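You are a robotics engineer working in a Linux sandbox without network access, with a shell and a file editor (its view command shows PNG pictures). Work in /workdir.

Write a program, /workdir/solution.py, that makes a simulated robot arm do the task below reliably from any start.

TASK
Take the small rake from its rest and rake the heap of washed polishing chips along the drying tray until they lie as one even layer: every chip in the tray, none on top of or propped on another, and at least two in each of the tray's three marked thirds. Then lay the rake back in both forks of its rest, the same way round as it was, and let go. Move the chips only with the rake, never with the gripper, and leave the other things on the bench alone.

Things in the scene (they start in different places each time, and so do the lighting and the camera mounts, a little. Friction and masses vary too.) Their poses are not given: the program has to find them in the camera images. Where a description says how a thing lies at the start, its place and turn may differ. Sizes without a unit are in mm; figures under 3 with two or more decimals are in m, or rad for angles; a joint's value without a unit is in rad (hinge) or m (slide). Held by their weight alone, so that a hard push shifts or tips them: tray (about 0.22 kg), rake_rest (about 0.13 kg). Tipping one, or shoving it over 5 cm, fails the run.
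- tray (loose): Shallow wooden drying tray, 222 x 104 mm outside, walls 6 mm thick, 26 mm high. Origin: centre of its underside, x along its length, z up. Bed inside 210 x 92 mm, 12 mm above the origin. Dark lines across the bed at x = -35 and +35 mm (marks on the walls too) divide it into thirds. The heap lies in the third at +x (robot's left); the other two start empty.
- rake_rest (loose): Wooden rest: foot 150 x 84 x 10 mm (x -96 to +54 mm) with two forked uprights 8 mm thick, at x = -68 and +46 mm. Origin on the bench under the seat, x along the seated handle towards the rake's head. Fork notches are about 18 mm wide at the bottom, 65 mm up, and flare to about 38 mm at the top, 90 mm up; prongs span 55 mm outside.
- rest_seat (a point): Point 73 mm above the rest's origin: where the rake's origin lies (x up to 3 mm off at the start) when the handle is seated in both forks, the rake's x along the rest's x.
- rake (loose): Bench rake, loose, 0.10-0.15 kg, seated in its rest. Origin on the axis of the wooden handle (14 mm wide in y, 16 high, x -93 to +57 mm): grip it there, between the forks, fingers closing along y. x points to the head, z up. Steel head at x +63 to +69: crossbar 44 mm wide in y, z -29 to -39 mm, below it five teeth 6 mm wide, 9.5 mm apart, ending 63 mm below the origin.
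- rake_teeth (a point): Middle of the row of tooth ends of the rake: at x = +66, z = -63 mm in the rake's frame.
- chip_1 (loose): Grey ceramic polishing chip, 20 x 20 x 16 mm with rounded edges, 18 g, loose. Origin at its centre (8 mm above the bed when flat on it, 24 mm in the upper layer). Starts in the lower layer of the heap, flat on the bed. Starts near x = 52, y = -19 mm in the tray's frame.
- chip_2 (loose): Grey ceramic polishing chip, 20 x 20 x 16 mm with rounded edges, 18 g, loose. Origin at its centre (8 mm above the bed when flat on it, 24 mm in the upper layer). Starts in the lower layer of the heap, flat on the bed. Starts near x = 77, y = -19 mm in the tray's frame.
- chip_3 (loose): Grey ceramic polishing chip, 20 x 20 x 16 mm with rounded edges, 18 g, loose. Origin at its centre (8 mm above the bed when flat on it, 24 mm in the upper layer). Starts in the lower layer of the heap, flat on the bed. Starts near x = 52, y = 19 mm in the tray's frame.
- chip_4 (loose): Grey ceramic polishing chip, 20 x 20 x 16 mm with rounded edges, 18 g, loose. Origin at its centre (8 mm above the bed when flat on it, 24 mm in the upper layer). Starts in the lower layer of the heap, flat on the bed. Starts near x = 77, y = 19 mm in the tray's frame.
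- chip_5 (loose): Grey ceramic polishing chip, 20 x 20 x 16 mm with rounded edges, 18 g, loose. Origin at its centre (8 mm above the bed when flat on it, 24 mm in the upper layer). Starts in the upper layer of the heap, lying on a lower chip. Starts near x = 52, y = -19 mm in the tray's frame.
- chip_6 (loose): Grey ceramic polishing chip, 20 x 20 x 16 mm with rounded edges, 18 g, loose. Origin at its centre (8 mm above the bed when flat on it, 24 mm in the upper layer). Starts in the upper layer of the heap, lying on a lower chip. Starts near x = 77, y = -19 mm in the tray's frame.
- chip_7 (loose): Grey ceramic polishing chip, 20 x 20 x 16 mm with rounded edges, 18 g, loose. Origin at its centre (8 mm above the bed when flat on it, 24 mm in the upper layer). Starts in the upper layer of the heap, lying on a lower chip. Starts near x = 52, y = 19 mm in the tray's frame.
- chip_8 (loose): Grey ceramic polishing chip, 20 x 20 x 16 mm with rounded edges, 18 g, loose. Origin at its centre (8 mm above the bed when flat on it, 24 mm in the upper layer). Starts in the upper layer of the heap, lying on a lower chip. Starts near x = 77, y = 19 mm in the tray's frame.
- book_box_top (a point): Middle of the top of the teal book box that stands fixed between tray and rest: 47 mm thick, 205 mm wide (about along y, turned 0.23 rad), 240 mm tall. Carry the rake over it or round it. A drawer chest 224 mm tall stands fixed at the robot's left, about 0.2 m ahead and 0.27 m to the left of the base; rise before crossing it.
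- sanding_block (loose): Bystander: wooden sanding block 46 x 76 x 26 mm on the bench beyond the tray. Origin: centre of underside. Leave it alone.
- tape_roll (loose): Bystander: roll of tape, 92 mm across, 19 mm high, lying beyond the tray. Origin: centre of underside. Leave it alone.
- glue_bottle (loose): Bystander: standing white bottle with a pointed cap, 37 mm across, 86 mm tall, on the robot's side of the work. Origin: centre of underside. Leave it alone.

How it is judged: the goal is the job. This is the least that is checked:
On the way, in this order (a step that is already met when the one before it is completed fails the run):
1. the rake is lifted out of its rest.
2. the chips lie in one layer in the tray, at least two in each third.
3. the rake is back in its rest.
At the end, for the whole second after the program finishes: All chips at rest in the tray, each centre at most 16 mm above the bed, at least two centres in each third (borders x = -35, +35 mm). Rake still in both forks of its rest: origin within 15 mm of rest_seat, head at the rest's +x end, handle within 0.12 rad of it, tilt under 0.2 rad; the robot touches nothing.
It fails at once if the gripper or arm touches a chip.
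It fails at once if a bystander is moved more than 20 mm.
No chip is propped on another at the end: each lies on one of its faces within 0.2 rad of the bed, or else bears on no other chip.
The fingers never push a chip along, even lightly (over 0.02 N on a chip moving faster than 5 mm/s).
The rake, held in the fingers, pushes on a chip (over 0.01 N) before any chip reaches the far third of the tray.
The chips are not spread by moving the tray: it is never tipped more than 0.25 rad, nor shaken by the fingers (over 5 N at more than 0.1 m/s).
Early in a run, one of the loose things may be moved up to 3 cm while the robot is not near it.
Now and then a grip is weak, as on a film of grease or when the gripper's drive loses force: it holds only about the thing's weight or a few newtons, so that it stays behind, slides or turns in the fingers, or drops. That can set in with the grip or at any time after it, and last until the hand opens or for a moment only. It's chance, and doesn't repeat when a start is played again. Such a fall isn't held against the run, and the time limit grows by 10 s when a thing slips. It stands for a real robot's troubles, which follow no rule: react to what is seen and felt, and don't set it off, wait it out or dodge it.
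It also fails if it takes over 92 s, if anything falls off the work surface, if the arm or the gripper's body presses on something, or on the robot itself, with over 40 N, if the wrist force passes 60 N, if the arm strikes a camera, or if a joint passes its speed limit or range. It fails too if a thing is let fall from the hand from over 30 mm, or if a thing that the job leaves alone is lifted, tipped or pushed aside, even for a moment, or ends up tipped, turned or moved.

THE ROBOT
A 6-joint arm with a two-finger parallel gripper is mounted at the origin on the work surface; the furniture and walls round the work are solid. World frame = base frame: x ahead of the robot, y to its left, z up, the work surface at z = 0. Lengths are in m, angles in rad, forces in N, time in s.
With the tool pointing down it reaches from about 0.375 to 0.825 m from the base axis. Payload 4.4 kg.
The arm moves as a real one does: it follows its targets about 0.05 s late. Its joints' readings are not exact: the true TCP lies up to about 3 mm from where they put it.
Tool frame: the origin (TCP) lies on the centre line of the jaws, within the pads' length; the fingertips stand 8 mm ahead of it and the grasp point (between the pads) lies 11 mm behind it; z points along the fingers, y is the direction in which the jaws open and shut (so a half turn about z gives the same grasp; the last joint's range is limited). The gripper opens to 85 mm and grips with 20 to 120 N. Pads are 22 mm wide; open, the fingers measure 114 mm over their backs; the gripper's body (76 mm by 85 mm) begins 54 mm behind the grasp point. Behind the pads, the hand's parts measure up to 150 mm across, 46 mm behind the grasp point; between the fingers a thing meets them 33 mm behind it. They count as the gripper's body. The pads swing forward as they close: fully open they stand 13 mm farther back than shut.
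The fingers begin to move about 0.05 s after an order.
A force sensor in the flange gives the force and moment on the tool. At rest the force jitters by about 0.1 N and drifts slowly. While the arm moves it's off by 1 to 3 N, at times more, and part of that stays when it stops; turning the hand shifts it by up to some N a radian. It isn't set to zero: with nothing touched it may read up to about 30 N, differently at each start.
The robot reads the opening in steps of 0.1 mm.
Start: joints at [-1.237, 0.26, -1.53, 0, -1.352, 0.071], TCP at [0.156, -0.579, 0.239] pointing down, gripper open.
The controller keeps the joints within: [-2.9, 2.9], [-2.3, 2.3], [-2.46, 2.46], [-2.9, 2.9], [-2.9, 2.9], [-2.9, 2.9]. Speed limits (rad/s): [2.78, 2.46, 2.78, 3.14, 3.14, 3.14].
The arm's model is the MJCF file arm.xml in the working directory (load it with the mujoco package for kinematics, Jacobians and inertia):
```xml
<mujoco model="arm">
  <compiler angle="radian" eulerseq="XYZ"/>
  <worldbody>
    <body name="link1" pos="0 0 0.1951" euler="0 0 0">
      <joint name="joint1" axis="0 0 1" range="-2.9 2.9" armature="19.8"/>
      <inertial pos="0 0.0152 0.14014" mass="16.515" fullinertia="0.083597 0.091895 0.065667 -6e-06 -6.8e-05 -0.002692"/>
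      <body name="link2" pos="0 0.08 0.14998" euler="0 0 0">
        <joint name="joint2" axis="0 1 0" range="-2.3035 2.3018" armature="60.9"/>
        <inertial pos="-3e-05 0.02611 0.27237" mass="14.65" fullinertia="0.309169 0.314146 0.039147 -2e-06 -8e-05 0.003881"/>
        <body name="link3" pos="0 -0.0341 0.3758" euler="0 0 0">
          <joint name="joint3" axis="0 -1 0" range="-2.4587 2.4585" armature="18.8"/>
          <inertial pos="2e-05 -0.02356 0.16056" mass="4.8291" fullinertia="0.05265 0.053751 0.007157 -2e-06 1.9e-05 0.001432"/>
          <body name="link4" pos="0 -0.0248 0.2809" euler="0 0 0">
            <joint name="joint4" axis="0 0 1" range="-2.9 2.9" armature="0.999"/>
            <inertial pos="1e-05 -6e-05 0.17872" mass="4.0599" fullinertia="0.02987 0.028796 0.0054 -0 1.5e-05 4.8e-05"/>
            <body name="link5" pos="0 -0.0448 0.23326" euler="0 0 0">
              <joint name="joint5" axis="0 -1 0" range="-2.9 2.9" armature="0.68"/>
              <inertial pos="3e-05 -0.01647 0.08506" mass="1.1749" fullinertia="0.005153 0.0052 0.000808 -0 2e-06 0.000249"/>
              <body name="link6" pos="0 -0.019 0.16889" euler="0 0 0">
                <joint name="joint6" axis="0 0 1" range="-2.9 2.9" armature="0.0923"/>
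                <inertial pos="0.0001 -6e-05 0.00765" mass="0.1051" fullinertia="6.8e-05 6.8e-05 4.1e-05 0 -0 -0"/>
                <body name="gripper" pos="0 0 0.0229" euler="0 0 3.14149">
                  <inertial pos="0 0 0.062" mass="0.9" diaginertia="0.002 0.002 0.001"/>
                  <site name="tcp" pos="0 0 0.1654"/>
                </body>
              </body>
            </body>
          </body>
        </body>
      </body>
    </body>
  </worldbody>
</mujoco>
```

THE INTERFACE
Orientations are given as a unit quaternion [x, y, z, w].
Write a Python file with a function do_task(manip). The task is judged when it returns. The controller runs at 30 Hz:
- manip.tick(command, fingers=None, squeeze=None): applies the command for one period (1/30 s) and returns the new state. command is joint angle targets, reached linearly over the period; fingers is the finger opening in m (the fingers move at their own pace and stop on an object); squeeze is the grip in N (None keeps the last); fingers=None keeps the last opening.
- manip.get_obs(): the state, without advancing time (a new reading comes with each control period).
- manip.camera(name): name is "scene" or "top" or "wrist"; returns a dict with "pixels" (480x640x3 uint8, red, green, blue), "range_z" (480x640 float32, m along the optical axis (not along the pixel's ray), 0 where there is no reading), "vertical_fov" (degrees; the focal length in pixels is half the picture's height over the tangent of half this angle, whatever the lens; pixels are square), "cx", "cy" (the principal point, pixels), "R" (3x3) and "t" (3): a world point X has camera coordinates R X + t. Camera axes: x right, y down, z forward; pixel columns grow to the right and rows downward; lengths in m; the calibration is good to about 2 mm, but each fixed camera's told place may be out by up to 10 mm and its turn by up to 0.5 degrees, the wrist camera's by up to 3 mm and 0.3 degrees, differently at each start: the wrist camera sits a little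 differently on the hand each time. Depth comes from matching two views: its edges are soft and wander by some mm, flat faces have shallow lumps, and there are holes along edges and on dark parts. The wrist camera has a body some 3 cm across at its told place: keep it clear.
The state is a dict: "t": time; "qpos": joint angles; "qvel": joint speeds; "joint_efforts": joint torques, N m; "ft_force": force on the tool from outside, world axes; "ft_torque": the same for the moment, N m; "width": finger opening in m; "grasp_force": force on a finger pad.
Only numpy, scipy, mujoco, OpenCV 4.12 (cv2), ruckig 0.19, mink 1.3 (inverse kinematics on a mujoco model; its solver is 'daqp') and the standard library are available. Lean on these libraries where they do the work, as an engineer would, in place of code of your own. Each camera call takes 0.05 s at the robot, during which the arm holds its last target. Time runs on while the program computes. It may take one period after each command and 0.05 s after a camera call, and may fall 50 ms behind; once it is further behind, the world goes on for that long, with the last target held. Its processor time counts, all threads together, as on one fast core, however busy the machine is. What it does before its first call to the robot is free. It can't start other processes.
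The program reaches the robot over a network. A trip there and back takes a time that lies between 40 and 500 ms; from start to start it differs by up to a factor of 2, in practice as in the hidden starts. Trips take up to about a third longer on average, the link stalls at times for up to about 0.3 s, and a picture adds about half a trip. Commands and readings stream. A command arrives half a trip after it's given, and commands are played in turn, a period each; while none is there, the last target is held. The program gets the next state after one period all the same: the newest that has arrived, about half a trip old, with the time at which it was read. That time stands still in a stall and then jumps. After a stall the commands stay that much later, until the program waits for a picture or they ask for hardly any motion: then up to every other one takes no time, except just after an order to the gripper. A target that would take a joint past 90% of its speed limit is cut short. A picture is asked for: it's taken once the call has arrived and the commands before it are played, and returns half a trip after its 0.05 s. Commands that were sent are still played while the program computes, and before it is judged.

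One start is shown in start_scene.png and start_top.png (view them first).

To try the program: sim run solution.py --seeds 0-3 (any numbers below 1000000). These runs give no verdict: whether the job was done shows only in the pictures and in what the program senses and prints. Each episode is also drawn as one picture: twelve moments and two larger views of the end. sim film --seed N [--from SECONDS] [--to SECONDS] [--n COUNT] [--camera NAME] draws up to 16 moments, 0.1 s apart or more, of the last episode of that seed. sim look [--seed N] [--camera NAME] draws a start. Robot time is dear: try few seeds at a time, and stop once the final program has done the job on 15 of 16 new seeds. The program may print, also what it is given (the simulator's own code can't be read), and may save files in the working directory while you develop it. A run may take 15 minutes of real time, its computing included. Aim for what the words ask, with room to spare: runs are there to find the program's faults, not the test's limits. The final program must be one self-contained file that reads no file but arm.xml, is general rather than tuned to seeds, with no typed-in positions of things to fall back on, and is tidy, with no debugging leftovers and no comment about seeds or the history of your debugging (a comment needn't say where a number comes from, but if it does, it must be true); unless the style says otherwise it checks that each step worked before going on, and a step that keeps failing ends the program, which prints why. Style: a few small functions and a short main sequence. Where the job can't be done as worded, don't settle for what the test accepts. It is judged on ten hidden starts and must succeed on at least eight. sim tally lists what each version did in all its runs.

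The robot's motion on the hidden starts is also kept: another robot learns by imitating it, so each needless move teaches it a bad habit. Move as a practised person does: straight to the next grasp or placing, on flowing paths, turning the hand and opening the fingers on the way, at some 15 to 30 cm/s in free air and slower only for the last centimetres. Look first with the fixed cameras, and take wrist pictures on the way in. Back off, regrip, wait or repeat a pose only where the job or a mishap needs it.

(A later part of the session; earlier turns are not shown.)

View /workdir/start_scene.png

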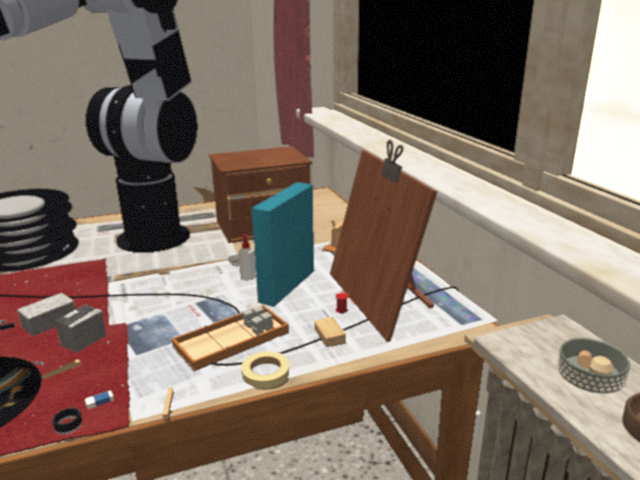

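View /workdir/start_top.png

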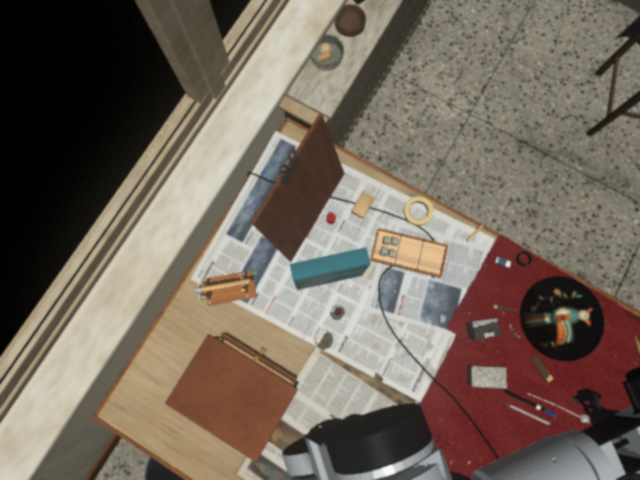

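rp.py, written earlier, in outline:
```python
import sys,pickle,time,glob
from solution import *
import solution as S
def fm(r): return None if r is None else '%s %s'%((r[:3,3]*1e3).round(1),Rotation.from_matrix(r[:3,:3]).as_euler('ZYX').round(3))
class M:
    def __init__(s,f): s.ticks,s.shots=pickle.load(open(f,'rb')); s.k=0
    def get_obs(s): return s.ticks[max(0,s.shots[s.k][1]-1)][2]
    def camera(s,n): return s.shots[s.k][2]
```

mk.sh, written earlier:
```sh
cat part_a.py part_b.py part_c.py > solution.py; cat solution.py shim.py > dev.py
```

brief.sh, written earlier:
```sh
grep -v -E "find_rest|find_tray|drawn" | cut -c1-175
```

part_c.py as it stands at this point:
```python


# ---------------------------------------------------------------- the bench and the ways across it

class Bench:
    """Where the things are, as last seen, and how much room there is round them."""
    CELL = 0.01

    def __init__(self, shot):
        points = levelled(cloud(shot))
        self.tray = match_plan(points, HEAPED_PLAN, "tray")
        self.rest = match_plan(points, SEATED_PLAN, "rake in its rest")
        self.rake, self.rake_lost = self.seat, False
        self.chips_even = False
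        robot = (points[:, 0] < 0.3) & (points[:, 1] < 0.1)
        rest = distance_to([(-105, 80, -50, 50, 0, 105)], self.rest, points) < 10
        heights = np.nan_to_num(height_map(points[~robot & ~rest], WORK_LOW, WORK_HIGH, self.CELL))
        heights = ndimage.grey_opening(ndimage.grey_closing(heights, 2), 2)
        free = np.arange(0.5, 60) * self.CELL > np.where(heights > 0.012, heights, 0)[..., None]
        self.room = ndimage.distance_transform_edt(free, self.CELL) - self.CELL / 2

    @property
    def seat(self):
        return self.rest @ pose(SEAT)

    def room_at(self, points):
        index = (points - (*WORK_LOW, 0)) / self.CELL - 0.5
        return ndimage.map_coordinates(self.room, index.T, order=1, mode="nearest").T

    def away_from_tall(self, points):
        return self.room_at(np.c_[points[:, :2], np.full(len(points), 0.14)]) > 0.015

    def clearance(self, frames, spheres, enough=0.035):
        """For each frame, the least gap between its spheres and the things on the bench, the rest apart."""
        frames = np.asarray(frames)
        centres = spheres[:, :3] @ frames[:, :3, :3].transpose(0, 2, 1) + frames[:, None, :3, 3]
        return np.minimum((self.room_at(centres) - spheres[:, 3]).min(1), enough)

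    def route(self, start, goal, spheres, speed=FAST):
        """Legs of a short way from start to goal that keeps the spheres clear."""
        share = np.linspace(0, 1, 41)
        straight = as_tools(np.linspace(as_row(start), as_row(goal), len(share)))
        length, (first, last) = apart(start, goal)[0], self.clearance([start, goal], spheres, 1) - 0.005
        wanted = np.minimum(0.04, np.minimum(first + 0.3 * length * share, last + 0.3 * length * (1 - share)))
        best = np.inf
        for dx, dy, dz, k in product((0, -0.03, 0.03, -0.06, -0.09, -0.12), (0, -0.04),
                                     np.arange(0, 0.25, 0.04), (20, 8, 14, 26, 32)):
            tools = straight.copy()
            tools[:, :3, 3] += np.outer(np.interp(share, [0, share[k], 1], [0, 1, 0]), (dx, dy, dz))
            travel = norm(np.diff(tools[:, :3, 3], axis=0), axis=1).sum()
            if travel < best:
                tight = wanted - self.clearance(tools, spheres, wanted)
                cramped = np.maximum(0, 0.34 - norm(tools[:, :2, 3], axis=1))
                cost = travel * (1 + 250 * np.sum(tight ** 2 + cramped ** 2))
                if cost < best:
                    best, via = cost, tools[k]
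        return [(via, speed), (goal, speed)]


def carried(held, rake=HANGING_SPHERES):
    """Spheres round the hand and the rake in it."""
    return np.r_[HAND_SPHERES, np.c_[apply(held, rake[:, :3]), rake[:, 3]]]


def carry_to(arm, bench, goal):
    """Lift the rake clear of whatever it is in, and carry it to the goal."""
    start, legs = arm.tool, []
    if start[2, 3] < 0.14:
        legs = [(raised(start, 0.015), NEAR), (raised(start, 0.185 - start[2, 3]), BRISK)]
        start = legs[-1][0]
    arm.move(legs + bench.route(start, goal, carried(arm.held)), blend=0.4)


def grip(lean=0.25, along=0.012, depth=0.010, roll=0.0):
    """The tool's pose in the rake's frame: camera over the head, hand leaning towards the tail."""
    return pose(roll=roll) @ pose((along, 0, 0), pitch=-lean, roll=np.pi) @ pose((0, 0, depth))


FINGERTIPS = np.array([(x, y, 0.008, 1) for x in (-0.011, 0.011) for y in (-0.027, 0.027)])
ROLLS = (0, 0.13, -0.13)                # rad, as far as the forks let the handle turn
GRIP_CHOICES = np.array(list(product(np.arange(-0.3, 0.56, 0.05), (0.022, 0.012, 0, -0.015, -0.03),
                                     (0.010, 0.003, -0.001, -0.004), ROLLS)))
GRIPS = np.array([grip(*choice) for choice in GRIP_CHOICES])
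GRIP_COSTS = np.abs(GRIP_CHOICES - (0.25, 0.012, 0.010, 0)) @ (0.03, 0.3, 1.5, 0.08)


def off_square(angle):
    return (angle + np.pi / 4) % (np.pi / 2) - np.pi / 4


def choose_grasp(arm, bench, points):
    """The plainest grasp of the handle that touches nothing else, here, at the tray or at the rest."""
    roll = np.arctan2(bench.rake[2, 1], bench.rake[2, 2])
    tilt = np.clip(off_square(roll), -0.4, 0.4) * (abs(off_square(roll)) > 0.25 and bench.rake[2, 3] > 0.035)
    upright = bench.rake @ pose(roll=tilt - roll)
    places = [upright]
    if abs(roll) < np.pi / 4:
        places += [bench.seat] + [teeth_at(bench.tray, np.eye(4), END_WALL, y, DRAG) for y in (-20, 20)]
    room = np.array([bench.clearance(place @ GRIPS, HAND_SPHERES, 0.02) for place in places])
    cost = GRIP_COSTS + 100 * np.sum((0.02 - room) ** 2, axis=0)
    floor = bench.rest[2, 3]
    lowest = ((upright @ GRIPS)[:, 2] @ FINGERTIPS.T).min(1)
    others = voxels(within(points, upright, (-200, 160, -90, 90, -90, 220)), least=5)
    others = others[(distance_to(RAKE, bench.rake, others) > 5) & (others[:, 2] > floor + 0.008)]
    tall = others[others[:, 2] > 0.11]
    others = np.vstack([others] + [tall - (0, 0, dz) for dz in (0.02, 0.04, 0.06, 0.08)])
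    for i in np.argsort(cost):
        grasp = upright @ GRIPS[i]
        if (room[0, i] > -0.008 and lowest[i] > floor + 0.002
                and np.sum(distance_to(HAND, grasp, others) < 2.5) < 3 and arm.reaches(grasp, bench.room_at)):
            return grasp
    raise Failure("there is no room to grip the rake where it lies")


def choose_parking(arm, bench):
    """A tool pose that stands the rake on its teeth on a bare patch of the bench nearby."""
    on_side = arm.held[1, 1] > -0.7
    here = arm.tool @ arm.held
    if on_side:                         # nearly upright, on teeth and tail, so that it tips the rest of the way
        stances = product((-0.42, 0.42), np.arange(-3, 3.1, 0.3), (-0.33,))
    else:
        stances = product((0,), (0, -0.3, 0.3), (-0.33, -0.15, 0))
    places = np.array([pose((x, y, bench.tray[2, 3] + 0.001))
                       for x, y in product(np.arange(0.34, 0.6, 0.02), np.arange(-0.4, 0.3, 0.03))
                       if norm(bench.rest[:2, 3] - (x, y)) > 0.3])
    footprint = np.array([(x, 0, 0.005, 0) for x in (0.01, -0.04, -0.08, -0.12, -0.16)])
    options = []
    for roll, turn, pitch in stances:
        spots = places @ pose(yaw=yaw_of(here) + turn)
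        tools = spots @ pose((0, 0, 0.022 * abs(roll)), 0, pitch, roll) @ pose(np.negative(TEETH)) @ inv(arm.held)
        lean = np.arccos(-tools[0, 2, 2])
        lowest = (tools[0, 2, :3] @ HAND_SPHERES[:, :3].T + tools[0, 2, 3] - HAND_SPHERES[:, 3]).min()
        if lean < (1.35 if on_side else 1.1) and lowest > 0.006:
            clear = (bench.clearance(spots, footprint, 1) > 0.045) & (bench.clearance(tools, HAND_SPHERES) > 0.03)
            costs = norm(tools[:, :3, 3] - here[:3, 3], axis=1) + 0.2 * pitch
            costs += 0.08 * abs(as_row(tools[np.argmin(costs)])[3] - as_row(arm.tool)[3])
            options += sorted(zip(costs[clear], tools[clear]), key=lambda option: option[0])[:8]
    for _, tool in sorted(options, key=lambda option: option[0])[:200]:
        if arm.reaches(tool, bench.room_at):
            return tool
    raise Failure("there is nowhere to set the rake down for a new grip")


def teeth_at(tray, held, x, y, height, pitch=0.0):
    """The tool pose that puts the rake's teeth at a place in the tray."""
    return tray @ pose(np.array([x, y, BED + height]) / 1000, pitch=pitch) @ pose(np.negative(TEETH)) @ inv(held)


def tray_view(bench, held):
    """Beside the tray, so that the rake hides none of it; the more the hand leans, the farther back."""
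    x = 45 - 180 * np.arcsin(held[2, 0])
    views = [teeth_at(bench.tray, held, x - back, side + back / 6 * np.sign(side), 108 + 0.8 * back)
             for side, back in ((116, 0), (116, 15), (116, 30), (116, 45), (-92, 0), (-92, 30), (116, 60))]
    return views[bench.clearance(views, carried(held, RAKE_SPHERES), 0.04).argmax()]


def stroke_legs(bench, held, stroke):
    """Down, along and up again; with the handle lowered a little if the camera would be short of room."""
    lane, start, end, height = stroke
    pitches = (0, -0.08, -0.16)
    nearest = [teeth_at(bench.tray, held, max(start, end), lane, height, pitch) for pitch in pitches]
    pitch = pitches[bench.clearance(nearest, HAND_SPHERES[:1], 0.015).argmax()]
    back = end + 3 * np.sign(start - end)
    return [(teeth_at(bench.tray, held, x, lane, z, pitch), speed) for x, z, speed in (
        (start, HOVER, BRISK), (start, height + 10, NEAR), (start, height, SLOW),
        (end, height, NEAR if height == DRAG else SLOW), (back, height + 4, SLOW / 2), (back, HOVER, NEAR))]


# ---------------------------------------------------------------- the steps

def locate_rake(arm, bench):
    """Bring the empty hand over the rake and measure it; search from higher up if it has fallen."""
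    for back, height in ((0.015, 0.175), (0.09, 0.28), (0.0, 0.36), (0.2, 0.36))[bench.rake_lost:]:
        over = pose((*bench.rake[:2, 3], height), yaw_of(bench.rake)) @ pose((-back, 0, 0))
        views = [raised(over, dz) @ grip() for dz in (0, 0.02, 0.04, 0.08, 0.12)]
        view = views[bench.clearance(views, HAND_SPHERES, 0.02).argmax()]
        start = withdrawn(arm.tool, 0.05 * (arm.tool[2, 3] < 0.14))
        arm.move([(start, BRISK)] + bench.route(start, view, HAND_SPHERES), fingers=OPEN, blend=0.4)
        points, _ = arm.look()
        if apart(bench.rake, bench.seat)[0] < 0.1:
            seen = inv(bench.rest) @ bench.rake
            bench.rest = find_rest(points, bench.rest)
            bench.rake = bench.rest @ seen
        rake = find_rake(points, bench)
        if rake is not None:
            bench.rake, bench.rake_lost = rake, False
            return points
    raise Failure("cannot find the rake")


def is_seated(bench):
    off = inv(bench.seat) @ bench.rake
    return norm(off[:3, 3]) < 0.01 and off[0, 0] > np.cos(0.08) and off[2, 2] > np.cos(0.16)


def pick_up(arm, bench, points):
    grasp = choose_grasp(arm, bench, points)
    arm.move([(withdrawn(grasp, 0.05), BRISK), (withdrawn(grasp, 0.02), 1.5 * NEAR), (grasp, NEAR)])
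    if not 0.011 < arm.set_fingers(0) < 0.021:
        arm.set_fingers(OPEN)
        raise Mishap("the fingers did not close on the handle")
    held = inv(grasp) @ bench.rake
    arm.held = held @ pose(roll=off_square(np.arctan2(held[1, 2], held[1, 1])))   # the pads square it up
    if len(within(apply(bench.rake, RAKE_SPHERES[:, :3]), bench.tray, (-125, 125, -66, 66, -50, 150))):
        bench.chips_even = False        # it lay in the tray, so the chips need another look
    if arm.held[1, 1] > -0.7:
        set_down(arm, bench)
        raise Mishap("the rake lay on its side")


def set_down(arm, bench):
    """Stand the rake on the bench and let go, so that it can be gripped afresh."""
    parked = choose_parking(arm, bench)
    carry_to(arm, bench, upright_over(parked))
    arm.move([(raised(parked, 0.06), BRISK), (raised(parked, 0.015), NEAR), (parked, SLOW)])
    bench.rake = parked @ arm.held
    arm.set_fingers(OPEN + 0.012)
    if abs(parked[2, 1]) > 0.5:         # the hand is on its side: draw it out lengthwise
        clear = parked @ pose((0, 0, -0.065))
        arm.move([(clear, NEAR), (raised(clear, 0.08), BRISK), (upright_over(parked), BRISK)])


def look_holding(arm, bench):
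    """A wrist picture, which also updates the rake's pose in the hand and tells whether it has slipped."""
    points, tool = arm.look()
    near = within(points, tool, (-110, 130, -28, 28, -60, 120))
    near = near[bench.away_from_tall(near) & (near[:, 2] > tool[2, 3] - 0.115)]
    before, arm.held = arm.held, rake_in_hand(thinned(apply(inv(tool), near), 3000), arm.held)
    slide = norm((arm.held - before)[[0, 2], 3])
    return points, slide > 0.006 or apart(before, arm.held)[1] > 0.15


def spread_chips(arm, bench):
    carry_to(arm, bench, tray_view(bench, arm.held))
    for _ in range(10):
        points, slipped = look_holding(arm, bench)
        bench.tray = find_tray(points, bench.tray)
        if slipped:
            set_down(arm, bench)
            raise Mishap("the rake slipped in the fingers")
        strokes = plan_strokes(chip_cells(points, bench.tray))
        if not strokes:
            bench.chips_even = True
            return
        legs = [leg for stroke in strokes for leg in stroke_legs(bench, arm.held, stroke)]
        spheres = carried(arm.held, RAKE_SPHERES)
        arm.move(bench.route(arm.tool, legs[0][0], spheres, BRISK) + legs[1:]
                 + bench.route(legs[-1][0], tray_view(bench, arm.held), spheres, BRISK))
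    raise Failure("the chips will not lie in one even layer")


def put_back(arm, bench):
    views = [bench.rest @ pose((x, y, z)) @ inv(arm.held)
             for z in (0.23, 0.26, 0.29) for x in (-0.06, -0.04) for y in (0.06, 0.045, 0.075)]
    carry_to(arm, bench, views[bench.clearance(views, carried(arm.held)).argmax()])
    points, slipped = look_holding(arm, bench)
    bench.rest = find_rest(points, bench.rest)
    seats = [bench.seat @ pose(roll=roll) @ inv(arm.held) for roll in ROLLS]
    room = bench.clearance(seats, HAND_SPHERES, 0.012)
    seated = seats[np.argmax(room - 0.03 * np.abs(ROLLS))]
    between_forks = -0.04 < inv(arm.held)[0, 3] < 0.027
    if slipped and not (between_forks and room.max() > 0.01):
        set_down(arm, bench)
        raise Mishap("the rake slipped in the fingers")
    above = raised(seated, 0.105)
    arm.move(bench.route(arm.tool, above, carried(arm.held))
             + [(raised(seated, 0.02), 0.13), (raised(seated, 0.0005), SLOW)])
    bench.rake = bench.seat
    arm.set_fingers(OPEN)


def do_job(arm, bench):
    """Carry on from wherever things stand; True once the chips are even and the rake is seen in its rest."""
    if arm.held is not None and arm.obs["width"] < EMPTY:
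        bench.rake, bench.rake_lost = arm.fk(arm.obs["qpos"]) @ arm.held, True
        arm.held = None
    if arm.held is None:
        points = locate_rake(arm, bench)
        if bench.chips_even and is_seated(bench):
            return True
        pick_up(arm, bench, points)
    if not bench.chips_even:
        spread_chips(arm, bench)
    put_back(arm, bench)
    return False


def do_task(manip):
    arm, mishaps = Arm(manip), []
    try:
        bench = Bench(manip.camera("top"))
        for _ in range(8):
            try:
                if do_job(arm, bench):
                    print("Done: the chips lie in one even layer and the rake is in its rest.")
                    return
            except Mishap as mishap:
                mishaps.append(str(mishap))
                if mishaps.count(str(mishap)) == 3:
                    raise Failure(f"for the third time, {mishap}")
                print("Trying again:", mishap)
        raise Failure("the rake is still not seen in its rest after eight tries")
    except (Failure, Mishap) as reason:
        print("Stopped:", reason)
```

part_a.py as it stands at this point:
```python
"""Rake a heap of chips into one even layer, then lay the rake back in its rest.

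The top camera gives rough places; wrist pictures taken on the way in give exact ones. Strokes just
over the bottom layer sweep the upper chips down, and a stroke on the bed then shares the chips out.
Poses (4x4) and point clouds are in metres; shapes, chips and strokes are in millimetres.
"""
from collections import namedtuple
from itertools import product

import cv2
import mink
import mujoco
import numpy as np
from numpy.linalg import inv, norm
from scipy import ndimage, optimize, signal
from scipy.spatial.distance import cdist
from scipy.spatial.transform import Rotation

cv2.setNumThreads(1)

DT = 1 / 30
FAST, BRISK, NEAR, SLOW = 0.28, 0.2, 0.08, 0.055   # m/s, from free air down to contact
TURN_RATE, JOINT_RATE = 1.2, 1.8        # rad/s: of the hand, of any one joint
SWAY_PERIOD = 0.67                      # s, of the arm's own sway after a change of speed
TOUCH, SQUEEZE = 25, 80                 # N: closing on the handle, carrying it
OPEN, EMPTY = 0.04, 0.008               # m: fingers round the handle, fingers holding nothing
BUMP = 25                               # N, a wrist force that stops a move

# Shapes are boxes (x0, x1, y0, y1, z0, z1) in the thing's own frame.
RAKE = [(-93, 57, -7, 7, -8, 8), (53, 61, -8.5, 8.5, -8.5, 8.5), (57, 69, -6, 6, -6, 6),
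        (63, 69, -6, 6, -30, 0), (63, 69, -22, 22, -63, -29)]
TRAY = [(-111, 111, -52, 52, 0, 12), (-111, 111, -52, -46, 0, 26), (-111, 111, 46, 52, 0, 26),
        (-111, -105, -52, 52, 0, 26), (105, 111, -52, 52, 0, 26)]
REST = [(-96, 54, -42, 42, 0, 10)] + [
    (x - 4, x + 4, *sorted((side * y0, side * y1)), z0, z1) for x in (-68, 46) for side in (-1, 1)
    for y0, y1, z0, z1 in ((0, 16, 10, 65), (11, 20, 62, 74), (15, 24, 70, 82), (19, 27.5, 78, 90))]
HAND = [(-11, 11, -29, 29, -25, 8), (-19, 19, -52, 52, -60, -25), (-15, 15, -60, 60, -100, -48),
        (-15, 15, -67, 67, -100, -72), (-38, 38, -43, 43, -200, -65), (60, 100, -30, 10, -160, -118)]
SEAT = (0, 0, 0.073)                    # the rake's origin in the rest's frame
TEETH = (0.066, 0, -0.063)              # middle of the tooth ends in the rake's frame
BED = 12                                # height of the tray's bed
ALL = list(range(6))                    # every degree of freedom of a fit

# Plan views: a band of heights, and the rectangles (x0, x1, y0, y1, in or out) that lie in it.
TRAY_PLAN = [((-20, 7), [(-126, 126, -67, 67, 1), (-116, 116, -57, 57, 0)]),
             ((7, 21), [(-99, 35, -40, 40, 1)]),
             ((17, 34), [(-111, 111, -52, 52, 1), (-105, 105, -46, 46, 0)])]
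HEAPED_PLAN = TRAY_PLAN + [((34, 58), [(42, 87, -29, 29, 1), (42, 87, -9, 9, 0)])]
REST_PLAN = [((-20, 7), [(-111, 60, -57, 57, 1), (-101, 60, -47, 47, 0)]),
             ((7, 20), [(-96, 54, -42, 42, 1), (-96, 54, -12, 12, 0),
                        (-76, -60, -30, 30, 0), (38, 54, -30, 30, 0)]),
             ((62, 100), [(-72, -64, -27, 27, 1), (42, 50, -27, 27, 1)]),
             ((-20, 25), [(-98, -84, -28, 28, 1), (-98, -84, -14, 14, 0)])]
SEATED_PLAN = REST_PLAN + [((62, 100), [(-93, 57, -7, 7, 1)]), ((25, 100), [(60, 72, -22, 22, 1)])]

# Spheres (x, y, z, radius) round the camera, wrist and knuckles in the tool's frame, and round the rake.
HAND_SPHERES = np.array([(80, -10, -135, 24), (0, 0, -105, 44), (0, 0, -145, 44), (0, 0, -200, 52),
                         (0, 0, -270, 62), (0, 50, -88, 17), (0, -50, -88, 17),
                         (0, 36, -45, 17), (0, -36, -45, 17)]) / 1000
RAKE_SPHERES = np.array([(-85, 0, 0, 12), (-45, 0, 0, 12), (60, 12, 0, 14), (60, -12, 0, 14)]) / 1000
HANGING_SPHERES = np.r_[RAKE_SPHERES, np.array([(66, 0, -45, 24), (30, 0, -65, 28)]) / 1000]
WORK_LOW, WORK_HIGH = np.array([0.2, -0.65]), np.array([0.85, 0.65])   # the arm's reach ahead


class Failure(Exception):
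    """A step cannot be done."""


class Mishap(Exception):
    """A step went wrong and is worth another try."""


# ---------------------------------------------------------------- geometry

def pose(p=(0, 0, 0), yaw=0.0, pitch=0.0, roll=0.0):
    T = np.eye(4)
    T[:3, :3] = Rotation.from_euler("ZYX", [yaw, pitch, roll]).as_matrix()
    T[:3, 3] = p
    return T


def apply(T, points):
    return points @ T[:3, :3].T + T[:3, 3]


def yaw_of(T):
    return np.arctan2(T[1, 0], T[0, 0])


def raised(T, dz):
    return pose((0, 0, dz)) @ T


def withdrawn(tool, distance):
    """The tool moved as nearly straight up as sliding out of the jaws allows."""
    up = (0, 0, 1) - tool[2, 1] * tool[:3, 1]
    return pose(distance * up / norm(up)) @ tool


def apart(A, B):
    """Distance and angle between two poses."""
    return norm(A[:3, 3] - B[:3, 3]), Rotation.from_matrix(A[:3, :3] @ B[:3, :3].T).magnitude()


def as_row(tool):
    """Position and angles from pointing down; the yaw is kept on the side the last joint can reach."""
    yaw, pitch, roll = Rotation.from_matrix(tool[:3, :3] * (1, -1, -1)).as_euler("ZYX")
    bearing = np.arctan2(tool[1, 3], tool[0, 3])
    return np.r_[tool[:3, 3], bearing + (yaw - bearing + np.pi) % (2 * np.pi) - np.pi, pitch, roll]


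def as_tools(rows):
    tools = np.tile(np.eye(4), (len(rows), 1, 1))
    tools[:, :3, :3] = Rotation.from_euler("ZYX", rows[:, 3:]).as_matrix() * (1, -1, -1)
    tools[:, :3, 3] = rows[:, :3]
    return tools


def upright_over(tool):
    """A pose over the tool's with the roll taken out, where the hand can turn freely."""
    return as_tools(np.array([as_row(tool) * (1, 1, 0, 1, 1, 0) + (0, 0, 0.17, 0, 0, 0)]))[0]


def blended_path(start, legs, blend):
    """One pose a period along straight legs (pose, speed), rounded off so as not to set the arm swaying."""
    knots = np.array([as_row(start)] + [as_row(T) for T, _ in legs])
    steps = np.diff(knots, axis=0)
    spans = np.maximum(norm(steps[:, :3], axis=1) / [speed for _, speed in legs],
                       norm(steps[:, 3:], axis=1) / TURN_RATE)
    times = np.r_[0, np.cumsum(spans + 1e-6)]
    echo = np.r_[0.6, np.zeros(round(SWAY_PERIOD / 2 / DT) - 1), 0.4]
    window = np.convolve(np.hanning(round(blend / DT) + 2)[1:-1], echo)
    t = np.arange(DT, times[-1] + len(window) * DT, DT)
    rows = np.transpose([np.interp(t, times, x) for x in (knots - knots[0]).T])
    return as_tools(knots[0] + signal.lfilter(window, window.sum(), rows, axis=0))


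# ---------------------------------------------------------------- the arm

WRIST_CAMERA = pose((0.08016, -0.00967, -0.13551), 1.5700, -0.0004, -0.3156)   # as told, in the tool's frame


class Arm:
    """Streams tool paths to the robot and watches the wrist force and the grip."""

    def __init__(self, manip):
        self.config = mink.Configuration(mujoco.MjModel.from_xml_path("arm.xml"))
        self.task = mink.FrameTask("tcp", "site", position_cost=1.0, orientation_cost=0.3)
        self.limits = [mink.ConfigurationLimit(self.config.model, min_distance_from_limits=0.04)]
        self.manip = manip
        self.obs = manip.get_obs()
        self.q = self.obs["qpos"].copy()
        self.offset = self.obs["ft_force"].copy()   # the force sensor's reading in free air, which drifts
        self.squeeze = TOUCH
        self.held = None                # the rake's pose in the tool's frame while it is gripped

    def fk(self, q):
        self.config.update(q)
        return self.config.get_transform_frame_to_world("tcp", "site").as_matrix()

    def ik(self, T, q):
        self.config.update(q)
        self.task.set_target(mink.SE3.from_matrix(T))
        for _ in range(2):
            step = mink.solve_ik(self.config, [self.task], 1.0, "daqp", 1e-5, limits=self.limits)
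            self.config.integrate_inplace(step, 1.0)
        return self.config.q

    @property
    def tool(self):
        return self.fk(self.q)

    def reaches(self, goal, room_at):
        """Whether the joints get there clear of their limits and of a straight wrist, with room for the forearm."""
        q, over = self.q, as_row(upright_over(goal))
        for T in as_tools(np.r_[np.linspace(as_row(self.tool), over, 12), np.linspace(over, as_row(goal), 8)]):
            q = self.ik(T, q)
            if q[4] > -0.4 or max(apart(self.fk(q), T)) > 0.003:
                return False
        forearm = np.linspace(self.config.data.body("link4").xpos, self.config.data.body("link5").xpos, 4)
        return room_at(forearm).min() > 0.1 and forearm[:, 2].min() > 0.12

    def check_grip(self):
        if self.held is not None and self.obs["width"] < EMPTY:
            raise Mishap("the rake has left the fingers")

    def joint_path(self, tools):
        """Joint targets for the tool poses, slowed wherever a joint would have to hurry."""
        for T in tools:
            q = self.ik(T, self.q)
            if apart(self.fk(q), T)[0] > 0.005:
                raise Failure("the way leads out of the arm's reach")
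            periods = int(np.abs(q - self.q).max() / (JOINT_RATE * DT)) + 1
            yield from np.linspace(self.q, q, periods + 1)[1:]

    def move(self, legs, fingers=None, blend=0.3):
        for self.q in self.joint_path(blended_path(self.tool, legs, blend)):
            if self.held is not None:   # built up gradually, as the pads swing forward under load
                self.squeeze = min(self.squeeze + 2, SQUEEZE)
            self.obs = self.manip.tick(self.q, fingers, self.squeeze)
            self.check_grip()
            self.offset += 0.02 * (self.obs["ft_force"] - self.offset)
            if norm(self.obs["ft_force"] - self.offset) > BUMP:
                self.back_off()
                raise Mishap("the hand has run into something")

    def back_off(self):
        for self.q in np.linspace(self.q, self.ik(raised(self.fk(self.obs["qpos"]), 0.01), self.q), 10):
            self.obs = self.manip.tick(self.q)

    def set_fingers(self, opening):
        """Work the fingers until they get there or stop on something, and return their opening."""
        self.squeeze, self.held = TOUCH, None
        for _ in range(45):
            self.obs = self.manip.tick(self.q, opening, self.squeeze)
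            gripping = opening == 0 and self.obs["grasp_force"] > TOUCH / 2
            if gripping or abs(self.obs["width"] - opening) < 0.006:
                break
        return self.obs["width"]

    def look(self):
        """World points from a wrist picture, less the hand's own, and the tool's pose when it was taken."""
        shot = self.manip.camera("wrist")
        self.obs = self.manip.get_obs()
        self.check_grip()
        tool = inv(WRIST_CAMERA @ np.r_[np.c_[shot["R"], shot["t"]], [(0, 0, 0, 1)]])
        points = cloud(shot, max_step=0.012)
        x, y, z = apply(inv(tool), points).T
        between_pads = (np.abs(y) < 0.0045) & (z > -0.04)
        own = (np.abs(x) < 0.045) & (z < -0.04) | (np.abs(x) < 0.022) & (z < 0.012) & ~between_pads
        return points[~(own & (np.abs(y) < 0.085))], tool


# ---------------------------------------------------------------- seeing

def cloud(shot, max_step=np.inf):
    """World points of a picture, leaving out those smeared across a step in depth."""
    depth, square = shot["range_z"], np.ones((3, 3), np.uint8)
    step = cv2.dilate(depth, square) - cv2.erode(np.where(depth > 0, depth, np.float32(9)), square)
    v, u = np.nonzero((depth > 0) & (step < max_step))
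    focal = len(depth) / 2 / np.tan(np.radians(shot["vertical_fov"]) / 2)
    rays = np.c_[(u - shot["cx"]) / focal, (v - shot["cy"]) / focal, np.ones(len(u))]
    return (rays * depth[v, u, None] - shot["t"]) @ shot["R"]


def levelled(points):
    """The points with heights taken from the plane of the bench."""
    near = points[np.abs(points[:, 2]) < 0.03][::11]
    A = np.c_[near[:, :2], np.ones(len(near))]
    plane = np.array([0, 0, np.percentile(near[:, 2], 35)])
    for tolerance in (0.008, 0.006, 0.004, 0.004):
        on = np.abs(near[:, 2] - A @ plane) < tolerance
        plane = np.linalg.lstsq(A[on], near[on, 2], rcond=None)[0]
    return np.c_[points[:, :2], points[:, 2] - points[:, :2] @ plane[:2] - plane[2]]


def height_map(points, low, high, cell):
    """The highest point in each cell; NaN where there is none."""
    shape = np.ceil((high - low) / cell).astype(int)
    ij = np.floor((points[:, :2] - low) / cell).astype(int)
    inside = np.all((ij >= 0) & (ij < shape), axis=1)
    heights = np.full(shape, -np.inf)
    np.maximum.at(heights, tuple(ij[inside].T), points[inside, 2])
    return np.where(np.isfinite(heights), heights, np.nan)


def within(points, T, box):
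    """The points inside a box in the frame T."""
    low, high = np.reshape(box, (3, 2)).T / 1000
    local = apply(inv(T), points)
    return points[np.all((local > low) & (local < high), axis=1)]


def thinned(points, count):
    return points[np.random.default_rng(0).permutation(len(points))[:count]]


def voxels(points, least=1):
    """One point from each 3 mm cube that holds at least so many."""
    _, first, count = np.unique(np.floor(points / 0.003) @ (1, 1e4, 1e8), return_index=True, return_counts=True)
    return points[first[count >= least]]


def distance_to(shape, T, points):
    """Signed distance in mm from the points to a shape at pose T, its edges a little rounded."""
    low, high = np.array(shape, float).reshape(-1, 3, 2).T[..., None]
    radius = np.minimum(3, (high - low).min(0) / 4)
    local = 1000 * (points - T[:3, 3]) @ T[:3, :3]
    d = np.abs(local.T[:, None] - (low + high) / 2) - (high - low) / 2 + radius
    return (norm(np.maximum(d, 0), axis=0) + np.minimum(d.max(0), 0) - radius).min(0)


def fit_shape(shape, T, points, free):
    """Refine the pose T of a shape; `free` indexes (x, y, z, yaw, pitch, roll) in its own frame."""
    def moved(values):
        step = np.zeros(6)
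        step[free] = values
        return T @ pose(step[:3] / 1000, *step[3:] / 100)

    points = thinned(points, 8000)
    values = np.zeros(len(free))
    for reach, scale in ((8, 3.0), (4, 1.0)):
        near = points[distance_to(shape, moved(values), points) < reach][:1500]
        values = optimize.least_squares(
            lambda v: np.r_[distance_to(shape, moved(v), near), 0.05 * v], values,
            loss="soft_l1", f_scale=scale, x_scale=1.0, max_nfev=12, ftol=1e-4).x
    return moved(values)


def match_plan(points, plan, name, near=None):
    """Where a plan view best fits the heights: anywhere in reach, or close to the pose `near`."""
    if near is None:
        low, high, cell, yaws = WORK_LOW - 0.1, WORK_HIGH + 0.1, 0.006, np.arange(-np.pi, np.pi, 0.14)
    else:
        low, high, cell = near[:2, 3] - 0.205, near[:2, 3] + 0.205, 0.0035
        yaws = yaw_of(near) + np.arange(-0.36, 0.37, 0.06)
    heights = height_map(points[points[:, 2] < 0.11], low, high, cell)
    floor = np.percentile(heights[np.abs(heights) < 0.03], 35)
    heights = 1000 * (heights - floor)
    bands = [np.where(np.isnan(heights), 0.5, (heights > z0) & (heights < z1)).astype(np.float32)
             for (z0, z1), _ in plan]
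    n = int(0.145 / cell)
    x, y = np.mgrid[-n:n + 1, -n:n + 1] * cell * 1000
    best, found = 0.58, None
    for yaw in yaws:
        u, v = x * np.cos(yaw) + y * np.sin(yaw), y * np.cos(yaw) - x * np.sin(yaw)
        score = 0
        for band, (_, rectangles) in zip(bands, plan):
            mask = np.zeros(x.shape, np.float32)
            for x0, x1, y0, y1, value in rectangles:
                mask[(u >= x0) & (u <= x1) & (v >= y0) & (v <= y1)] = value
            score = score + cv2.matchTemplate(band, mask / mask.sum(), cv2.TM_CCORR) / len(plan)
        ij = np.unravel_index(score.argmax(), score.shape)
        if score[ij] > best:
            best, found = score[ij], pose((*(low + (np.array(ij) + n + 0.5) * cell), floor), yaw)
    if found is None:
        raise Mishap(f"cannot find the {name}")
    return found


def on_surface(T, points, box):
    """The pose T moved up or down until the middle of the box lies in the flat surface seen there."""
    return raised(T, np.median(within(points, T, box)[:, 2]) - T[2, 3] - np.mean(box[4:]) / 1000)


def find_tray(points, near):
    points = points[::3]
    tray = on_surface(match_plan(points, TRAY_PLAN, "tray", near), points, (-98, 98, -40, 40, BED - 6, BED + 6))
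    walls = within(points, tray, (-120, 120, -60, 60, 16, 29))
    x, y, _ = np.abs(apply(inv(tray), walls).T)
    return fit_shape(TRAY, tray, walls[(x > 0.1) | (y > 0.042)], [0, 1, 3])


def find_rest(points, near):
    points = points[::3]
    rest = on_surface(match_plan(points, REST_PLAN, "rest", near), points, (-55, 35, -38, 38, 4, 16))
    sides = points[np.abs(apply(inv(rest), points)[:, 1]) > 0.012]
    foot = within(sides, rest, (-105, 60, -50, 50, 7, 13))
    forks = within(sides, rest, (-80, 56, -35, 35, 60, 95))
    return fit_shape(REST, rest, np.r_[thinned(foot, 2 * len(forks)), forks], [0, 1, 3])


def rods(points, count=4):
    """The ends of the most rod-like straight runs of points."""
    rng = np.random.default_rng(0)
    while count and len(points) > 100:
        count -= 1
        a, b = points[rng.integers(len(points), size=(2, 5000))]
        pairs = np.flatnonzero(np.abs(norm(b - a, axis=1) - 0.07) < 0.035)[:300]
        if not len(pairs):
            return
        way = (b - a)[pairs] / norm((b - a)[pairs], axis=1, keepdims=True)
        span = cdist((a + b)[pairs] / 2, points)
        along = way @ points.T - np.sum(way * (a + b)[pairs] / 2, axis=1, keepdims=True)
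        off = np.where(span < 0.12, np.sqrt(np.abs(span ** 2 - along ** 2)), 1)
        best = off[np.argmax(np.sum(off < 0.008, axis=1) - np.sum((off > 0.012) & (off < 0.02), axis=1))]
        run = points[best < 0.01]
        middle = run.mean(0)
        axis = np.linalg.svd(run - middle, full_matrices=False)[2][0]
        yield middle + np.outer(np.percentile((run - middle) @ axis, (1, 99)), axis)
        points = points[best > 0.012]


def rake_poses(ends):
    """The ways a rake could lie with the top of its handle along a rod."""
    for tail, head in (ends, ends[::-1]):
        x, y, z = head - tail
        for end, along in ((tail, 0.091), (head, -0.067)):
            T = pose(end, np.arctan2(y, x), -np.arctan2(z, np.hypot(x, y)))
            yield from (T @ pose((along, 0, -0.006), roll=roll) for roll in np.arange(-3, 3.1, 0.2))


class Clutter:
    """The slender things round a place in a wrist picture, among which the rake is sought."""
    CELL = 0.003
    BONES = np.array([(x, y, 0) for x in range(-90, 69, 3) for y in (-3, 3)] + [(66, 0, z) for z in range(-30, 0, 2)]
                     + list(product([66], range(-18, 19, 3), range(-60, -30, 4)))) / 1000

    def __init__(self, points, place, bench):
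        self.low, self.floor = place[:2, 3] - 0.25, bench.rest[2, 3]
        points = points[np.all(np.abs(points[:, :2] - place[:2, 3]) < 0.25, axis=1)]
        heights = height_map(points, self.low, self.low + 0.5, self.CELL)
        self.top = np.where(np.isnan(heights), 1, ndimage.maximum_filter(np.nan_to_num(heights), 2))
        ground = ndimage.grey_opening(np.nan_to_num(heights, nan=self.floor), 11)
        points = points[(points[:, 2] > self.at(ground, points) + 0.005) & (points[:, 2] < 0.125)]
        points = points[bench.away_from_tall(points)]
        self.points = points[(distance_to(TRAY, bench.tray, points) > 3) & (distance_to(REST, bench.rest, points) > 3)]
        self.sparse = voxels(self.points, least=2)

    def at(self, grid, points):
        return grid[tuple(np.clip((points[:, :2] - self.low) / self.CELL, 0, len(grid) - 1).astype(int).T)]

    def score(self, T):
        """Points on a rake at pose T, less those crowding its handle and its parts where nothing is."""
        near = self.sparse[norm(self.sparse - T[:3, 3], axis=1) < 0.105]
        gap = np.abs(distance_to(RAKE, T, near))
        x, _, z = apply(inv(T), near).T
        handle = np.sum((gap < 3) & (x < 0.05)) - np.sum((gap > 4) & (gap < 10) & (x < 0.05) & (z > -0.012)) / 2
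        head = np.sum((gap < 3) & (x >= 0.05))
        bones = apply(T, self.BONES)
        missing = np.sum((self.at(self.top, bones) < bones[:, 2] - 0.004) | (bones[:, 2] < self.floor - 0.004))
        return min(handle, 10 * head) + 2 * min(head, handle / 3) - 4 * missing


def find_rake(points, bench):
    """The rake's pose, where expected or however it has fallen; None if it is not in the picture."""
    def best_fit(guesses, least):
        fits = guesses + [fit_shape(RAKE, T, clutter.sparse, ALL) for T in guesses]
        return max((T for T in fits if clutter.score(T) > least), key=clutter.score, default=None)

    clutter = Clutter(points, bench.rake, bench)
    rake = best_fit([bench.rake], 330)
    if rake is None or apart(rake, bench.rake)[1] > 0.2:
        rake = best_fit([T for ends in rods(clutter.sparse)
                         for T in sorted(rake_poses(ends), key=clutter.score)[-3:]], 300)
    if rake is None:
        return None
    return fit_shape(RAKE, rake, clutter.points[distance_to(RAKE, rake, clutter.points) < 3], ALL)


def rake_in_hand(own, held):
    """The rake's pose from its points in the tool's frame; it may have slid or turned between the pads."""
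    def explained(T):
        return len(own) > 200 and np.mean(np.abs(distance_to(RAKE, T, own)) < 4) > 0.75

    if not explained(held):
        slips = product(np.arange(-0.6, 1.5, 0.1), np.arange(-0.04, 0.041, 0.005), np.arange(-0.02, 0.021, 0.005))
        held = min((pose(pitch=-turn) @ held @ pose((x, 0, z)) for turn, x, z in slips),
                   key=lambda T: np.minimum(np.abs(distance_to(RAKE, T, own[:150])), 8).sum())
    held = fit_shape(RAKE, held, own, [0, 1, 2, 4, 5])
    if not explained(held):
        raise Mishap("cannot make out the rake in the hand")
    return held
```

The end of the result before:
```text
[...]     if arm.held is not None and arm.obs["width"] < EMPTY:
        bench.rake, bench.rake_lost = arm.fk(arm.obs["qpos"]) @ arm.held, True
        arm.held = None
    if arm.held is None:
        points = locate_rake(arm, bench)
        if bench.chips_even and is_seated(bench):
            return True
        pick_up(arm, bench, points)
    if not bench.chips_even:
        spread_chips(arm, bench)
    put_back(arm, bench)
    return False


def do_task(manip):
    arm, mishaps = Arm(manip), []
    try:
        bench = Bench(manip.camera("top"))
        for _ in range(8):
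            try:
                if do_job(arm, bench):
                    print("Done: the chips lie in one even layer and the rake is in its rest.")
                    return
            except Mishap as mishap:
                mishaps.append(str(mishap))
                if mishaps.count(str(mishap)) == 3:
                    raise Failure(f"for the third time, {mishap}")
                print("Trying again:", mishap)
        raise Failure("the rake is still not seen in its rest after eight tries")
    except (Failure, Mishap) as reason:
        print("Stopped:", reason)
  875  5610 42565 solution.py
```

```bash
cd /workdir; python - <<'E'
s=open('part_c.py').read()
s=s.replace("""    if len(within(apply(bench.rake, RAKE_SPHERES[:, :3]), bench.tray, (-125, 125, -66, 66, -50, 150))):
        bench.chips_even = False        # it lay in the tray, so the chips need another look
""","")
s=s.replace("""        arm.held = None
    if arm.held is None:""","""        arm.held = None
        if norm((bench.rake - bench.tray)[:2, 3]) < 0.25:   # it may have fallen on the chips
            bench.chips_even = False
    if arm.held is None:""")
s=s.replace("""    bench.rest = find_rest(points, bench.rest)
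    seats""","""    expected, bench.rest = bench.rest, find_rest(points, bench.rest)
    if apart(expected, bench.rest)[0] > 0.015:
        raise Mishap("the rest has moved and needs a better look")
    seats""")
s=s.replace("# rad, as far as the forks let the handle turn","# rad, turns about the handle that can give the knuckles room")
s=s.replace("(points[:, 1] < 0.1)\n","(points[:, 1] < 0.1)   # where the arm itself stands at the start\n")
s=s.replace("""def off_square(angle):
""",'''def off_square(angle):
    """How far the angle is from the nearest quarter turn."""
''')
s=s.replace("""    if arm.held[1, 1] > -0.7:
        set_down""","""    if on_its_side(arm.held):
        set_down""").replace("on_side = arm.held[1, 1] > -0.7","on_side = on_its_side(arm.held)")
s=s.replace("def choose_grasp","def on_its_side(held):\n    return held[1, 1] > -0.7\n\n\ndef choose_grasp")
for n,d in (("def pick_up(arm, bench, points):\n","Grip the handle; a rake that lay on its side is stood up, to be gripped again."),("def spread_chips(arm, bench):\n","Look, rake and look again until the chips lie in one even layer."),("def put_back(arm, bench):\n","Look at the rest on the way in, lay the rake in its forks and let go.")):
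    s=s.replace(n,n+'    """'+d+'"""\n')
s=s.replace("and the things on the bench, the rest apart.","and the things on the bench other than the rest.")
open('part_c.py','w').write(s)
s=open('part_a.py').read()
s=s.replace("# the arm's reach ahead","# the part of the bench that is mapped")
open('part_a.py','w').write(s)
E
sh mk.sh; cat > t17.py <<'E'
from rp import *
m=M(glob.glob('data/*_23536.pkl')[0]);A=Arm(m);m.k=4;P,tool=A.look()
own=within(P,tool,(-110,130,-28,28,-60,120));own=thinned(apply(inv(tool),own[own[:,2]>tool[2,3]-.115]),3000);h=rake_in_hand(own,inv(grip()))
for turn,x,z in((.2,0,0),(.5,.01,.005),(.9,-.01,.012),(-.3,.02,0),(0,.015,0),(0,0,.012),(0,-.012,0)):
    D=pose((x,0,z),pitch=-turn);print(turn,x,z,np.round(apart(rake_in_hand(apply(D,own),h),D@h),4))
E
python t17.py
python - <<'E'
s=open('/workdir/dev.py').read()
s+='''
_lh=look_holding;_n=[0]
def look_holding(a,b):
    p,s=_lh(a,b);_n[0]+=1
    return p,s or _n[0]==2
'''
open('/workdir/f1.py','w').write(s)
E
sim run f1.py --seeds 25 | sh brief.sh | grep -v find_chips; sim run dev.py --seeds 28,13 | sh brief.sh| grep -v find_chips
```

```text
0.2 0 0 [0.     0.0001]
0.5 0.01 0.005 [0.016  0.0688]
0.9 -0.01 0.012 [0.     0.0001]
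-0.3 0.02 0 [0.016  0.0651]
0 0.015 0 [0.0167 0.0328]
0 0 0.012 [0.016  0.0639]
0 -0.012 0 [0.     0.0011]
seed 25: ran (38.43 s, 1.66 s of it while the program computed)
  peaks (forces smoothed over 0.04 s; joint_speed as a share of its limit): {'wrist_N': 26.21, 'joint_speed': 0.4}
  printed:
      4.4 find_rake [433.2 307.2  74.5] [ 1.321 -0.003  0.027]
      4.4 choose_grasp [436.8 321.3  64.8] [ 1.321 -0.253  3.142]
     10.3 rake_in_hand [-12.6  -1.8 -12.4] [ 0.    -0.251 -3.125]
     10.3 plan_strokes [[-20, 97.9, -9.64, 20], [20, 98.4, -10.7, 20]]
     18.8 rake_in_hand [-12.2  -2.2 -12.3] [-0.    -0.252 -3.137]
     18.8 choose_parking [ 513.5 -315.6   38.1] [ 1.44  -0.582  3.136]
    Trying again: the hand has run into something
     25.1 rake_in_hand [-11.8  -2.3 -12.4] [-0.    -0.271  3.141]
     25.1 plan_strokes [[20, 96.8, -6.5, 5]]
     29.8 rake_in_hand [-11.9  -2.4 -12.4] [-0.    -0.27  -3.137]
     29.8 plan_strokes []
     32.8 rake_in_hand [-12.4  -2.3 -12.5] [-0.    -0.268 -3.138]
     36.8 find_rake [428.7 307.8  74.5] [ 1.323 -0.004  0.028]
    Done: the chips lie in one even layer and the rake is in its rest.
    data/r101964_24232.pkl maxdF 28.3
1 run
seed 28: ran (34.28 s, 1.54 s of it while the program computed)
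  peaks (forces smoothed over 0.04 s; joint_speed as a share of its limit): {'wrist_N': 8.12, 'joint_speed': 0.26}
  printed:
      4.9 find_rake [475.4 382.3  72.9] [ 1.84  -0.007  0.032]
      4.9 choose_grasp [474.7 384.8  63.2] [ 1.84  -0.257  3.142]
     11.5 rake_in_hand [-0.2 -1.2 -9.7] [ 0.    -0.252 -3.122]
     11.5 plan_strokes [[-20, 95.6, -9.25, 20], [20, 96.2, -9.31, 20]]
     20.1 rake_in_hand [ 0.2 -1.4 -9.6] [ 0.    -0.251 -3.134]
     20.1 plan_strokes [[20, 95.8, -3.5, 5]]
     25.2 rake_in_hand [-0.6 -1.4 -9.8] [ 0.    -0.253 -3.139]
     25.2 plan_strokes []
     28.8 rake_in_hand [-0.2 -1.7 -9.7] [ 0.    -0.251  3.137]
     32.7 find_rake [472.4 385.4  72.9] [ 1.837 -0.006  0.042]
    Done: the chips lie in one even layer and the rake is in its rest.
    data/r107612_24284.pkl maxdF 9.4
seed 13: ran (32.73 s, 1.38 s of it while the program computed)
  peaks (forces smoothed over 0.04 s; joint_speed as a share of its limit): {'wrist_N': 17.19, 'joint_speed': 0.29}
  printed:
      4.5 find_rake [405.7 305.2  75.5] [ 1.282 -0.003 -0.003]
      4.5 choose_grasp [397.  277.3  72.5] [ 1.249 -0.251 -3.007]
     10.4 rake_in_hand [29.9  1.3  5. ] [-0.    -0.254  3.055]
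     10.4 plan_strokes [[-20, 97.1, -8.74, 20], [20, 97.5, -8.91, 20]]
     19.0 rake_in_hand [29.7  1.3  5. ] [-0.    -0.254  3.044]
     19.0 plan_strokes [[20, 96.8, -6.5, 5]]
     23.9 rake_in_hand [29.9  1.   5. ] [-0.    -0.253  3.04 ]
     23.9 plan_strokes []
     27.1 rake_in_hand [30.2  0.9  5.1] [-0.    -0.252  3.048]
     31.2 find_rake [404.4 302.4  75.5] [ 1.291 -0.002  0.032]
    Done: the chips lie in one even layer and the rake is in its rest.
    data/r096258_24283.pkl maxdF 19.1
2 run
```

```bash
cd /workdir; python - <<'E'
s=open('part_a.py').read()
old=s[s.index("    def explained(T):"):]
s=s.replace(old,'''    def explained(T):
        on = own[np.abs(distance_to(RAKE, T, own)) < 3.5]
        return len(on) > 0.75 * len(own) and np.sum(apply(inv(T), on)[:, 2] < -0.02) > 25

    def refit(guesses, some):
        best = min(guesses, key=lambda T: np.minimum(np.abs(distance_to(RAKE, T, some)), 8).sum())
        return fit_shape(RAKE, best, own, [0, 1, 2, 4, 5])

    fitted = refit([held], own)
    if not explained(fitted):
        slips = product(np.arange(-0.6, 1.5, 0.1), (-0.03, 0, 0.03), np.arange(-0.025, 0.026, 0.005))
        fitted = refit([pose(pitch=-turn) @ held @ pose((x, 0, z)) for turn, x, z in slips], own[:200])
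        fitted = refit([fitted @ pose((x, 0, 0)) for x in np.arange(-0.05, 0.051, 0.003)], own)
    if not explained(fitted):
        raise Mishap("cannot make out the rake in the hand")
    return fitted
''')
open('part_a.py','w').write(s)
s=open('part_c.py').read()
s=s.replace("0.3), (-0.33,))","0.3), (-0.31,))").replace("(-0.33, -0.15, 0))","(-0.26, -0.13, 0))").replace("bench.tray[2, 3] + 0.001","bench.tray[2, 3] + 0.002")
open('part_c.py','w').write(s)
E
sh mk.sh; python t17.py; cat > t18.py <<'E'
from rp import *
mn=[]
for f in sorted(glob.glob('data/r*_2[2-4][6-9]*.pkl')+glob.glob('data/*_242*')):
    m=M(f);A=Arm(m);B=Bench(m.camera('top'));A.held=inv(grip());r=[]
    for m.k in range(2,len(m.shots)):
        if not .011<m.get_obs()['width']<.0135: continue
        try:
            P,s=look_holding(A,B);tool=A.look()[1]
            near=within(P,tool,(-110,130,-28,28,-60,120));near=near[B.away_from_tall(near)&(near[:,2]>tool[2,3]-.115)];own=thinned(apply(inv(tool),near),3000)
            on=own[np.abs(distance_to(RAKE,A.held,own))<3.5];r.append((round(len(on)/len(own),2),int(np.sum(apply(inv(A.held),on)[:,2]<-.02))))
        except Mishap as e: r.append(str(e)[:10])
    print(f[5:],r)
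E
python t18.py
```

```text
0.2 0 0 [0.0001 0.0036]
0.5 0.01 0.005 [0.0091 0.3386]
0.9 -0.01 0.012 [0.    0.001]
-0.3 0.02 0 [0.016  0.0691]
0 0.015 0 [0.0006 0.0131]
0 0 0.012 [0.016  0.0639]
0 -0.012 0 [0.     0.0011]
r033889_23645.pkl [(1.0, 221), (1.0, 220), (1.0, 211), (1.0, 204), (1.0, 198)]
r046961_22606.pkl [(0.94, 220), (0.95, 201), (0.95, 206), (0.95, 203)]
r052426_22694.pkl [(1.0, 216), (1.0, 220), (1.0, 208), (1.0, 204)]
r053999_22740.pkl [(1.0, 198), (1.0, 197), (1.0, 200), (1.0, 189)]
r054456_22751.pkl [(1.0, 209), (1.0, 200), (1.0, 194), (1.0, 196)]
r054761_22948.pkl [(1.0, 214)]
r061422_22702.pkl [(1.0, 219), (1.0, 228), (1.0, 218), (1.0, 213), (1.0, 220), (1.0, 219)]
r063323_22918.pkl []
r077946_22751.pkl [(0.99, 199), (1.0, 197), (0.99, 212), (0.99, 201), (1.0, 192)]
r078497_22604.pkl [(1.0, 190), (1.0, 185), (1.0, 184), (1.0, 185)]
r090682_22739.pkl [(1.0, 208), (1.0, 200), (1.0, 217), (1.0, 198)]
r092318_22985.pkl []
r096258_22692.pkl [(1.0, 798), (1.0, 803), (1.0, 804), (1.0, 887)]
r096258_24283.pkl [(0.98, 174), (0.98, 164), (0.98, 169), (0.99, 194)]
r101964_24232.pkl [(0.97, 199), (0.98, 203), (0.98, 205), (0.97, 194), (0.98, 192)]
r107612_23672.pkl []
r107612_23898.pkl []
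r107612_24284.pkl [(1.0, 194), (1.0, 202), (1.0, 200), (1.0, 189)]
r127583_22691.pkl [(0.97, 167), (0.97, 168), (0.97, 173), (0.97, 164)]
```

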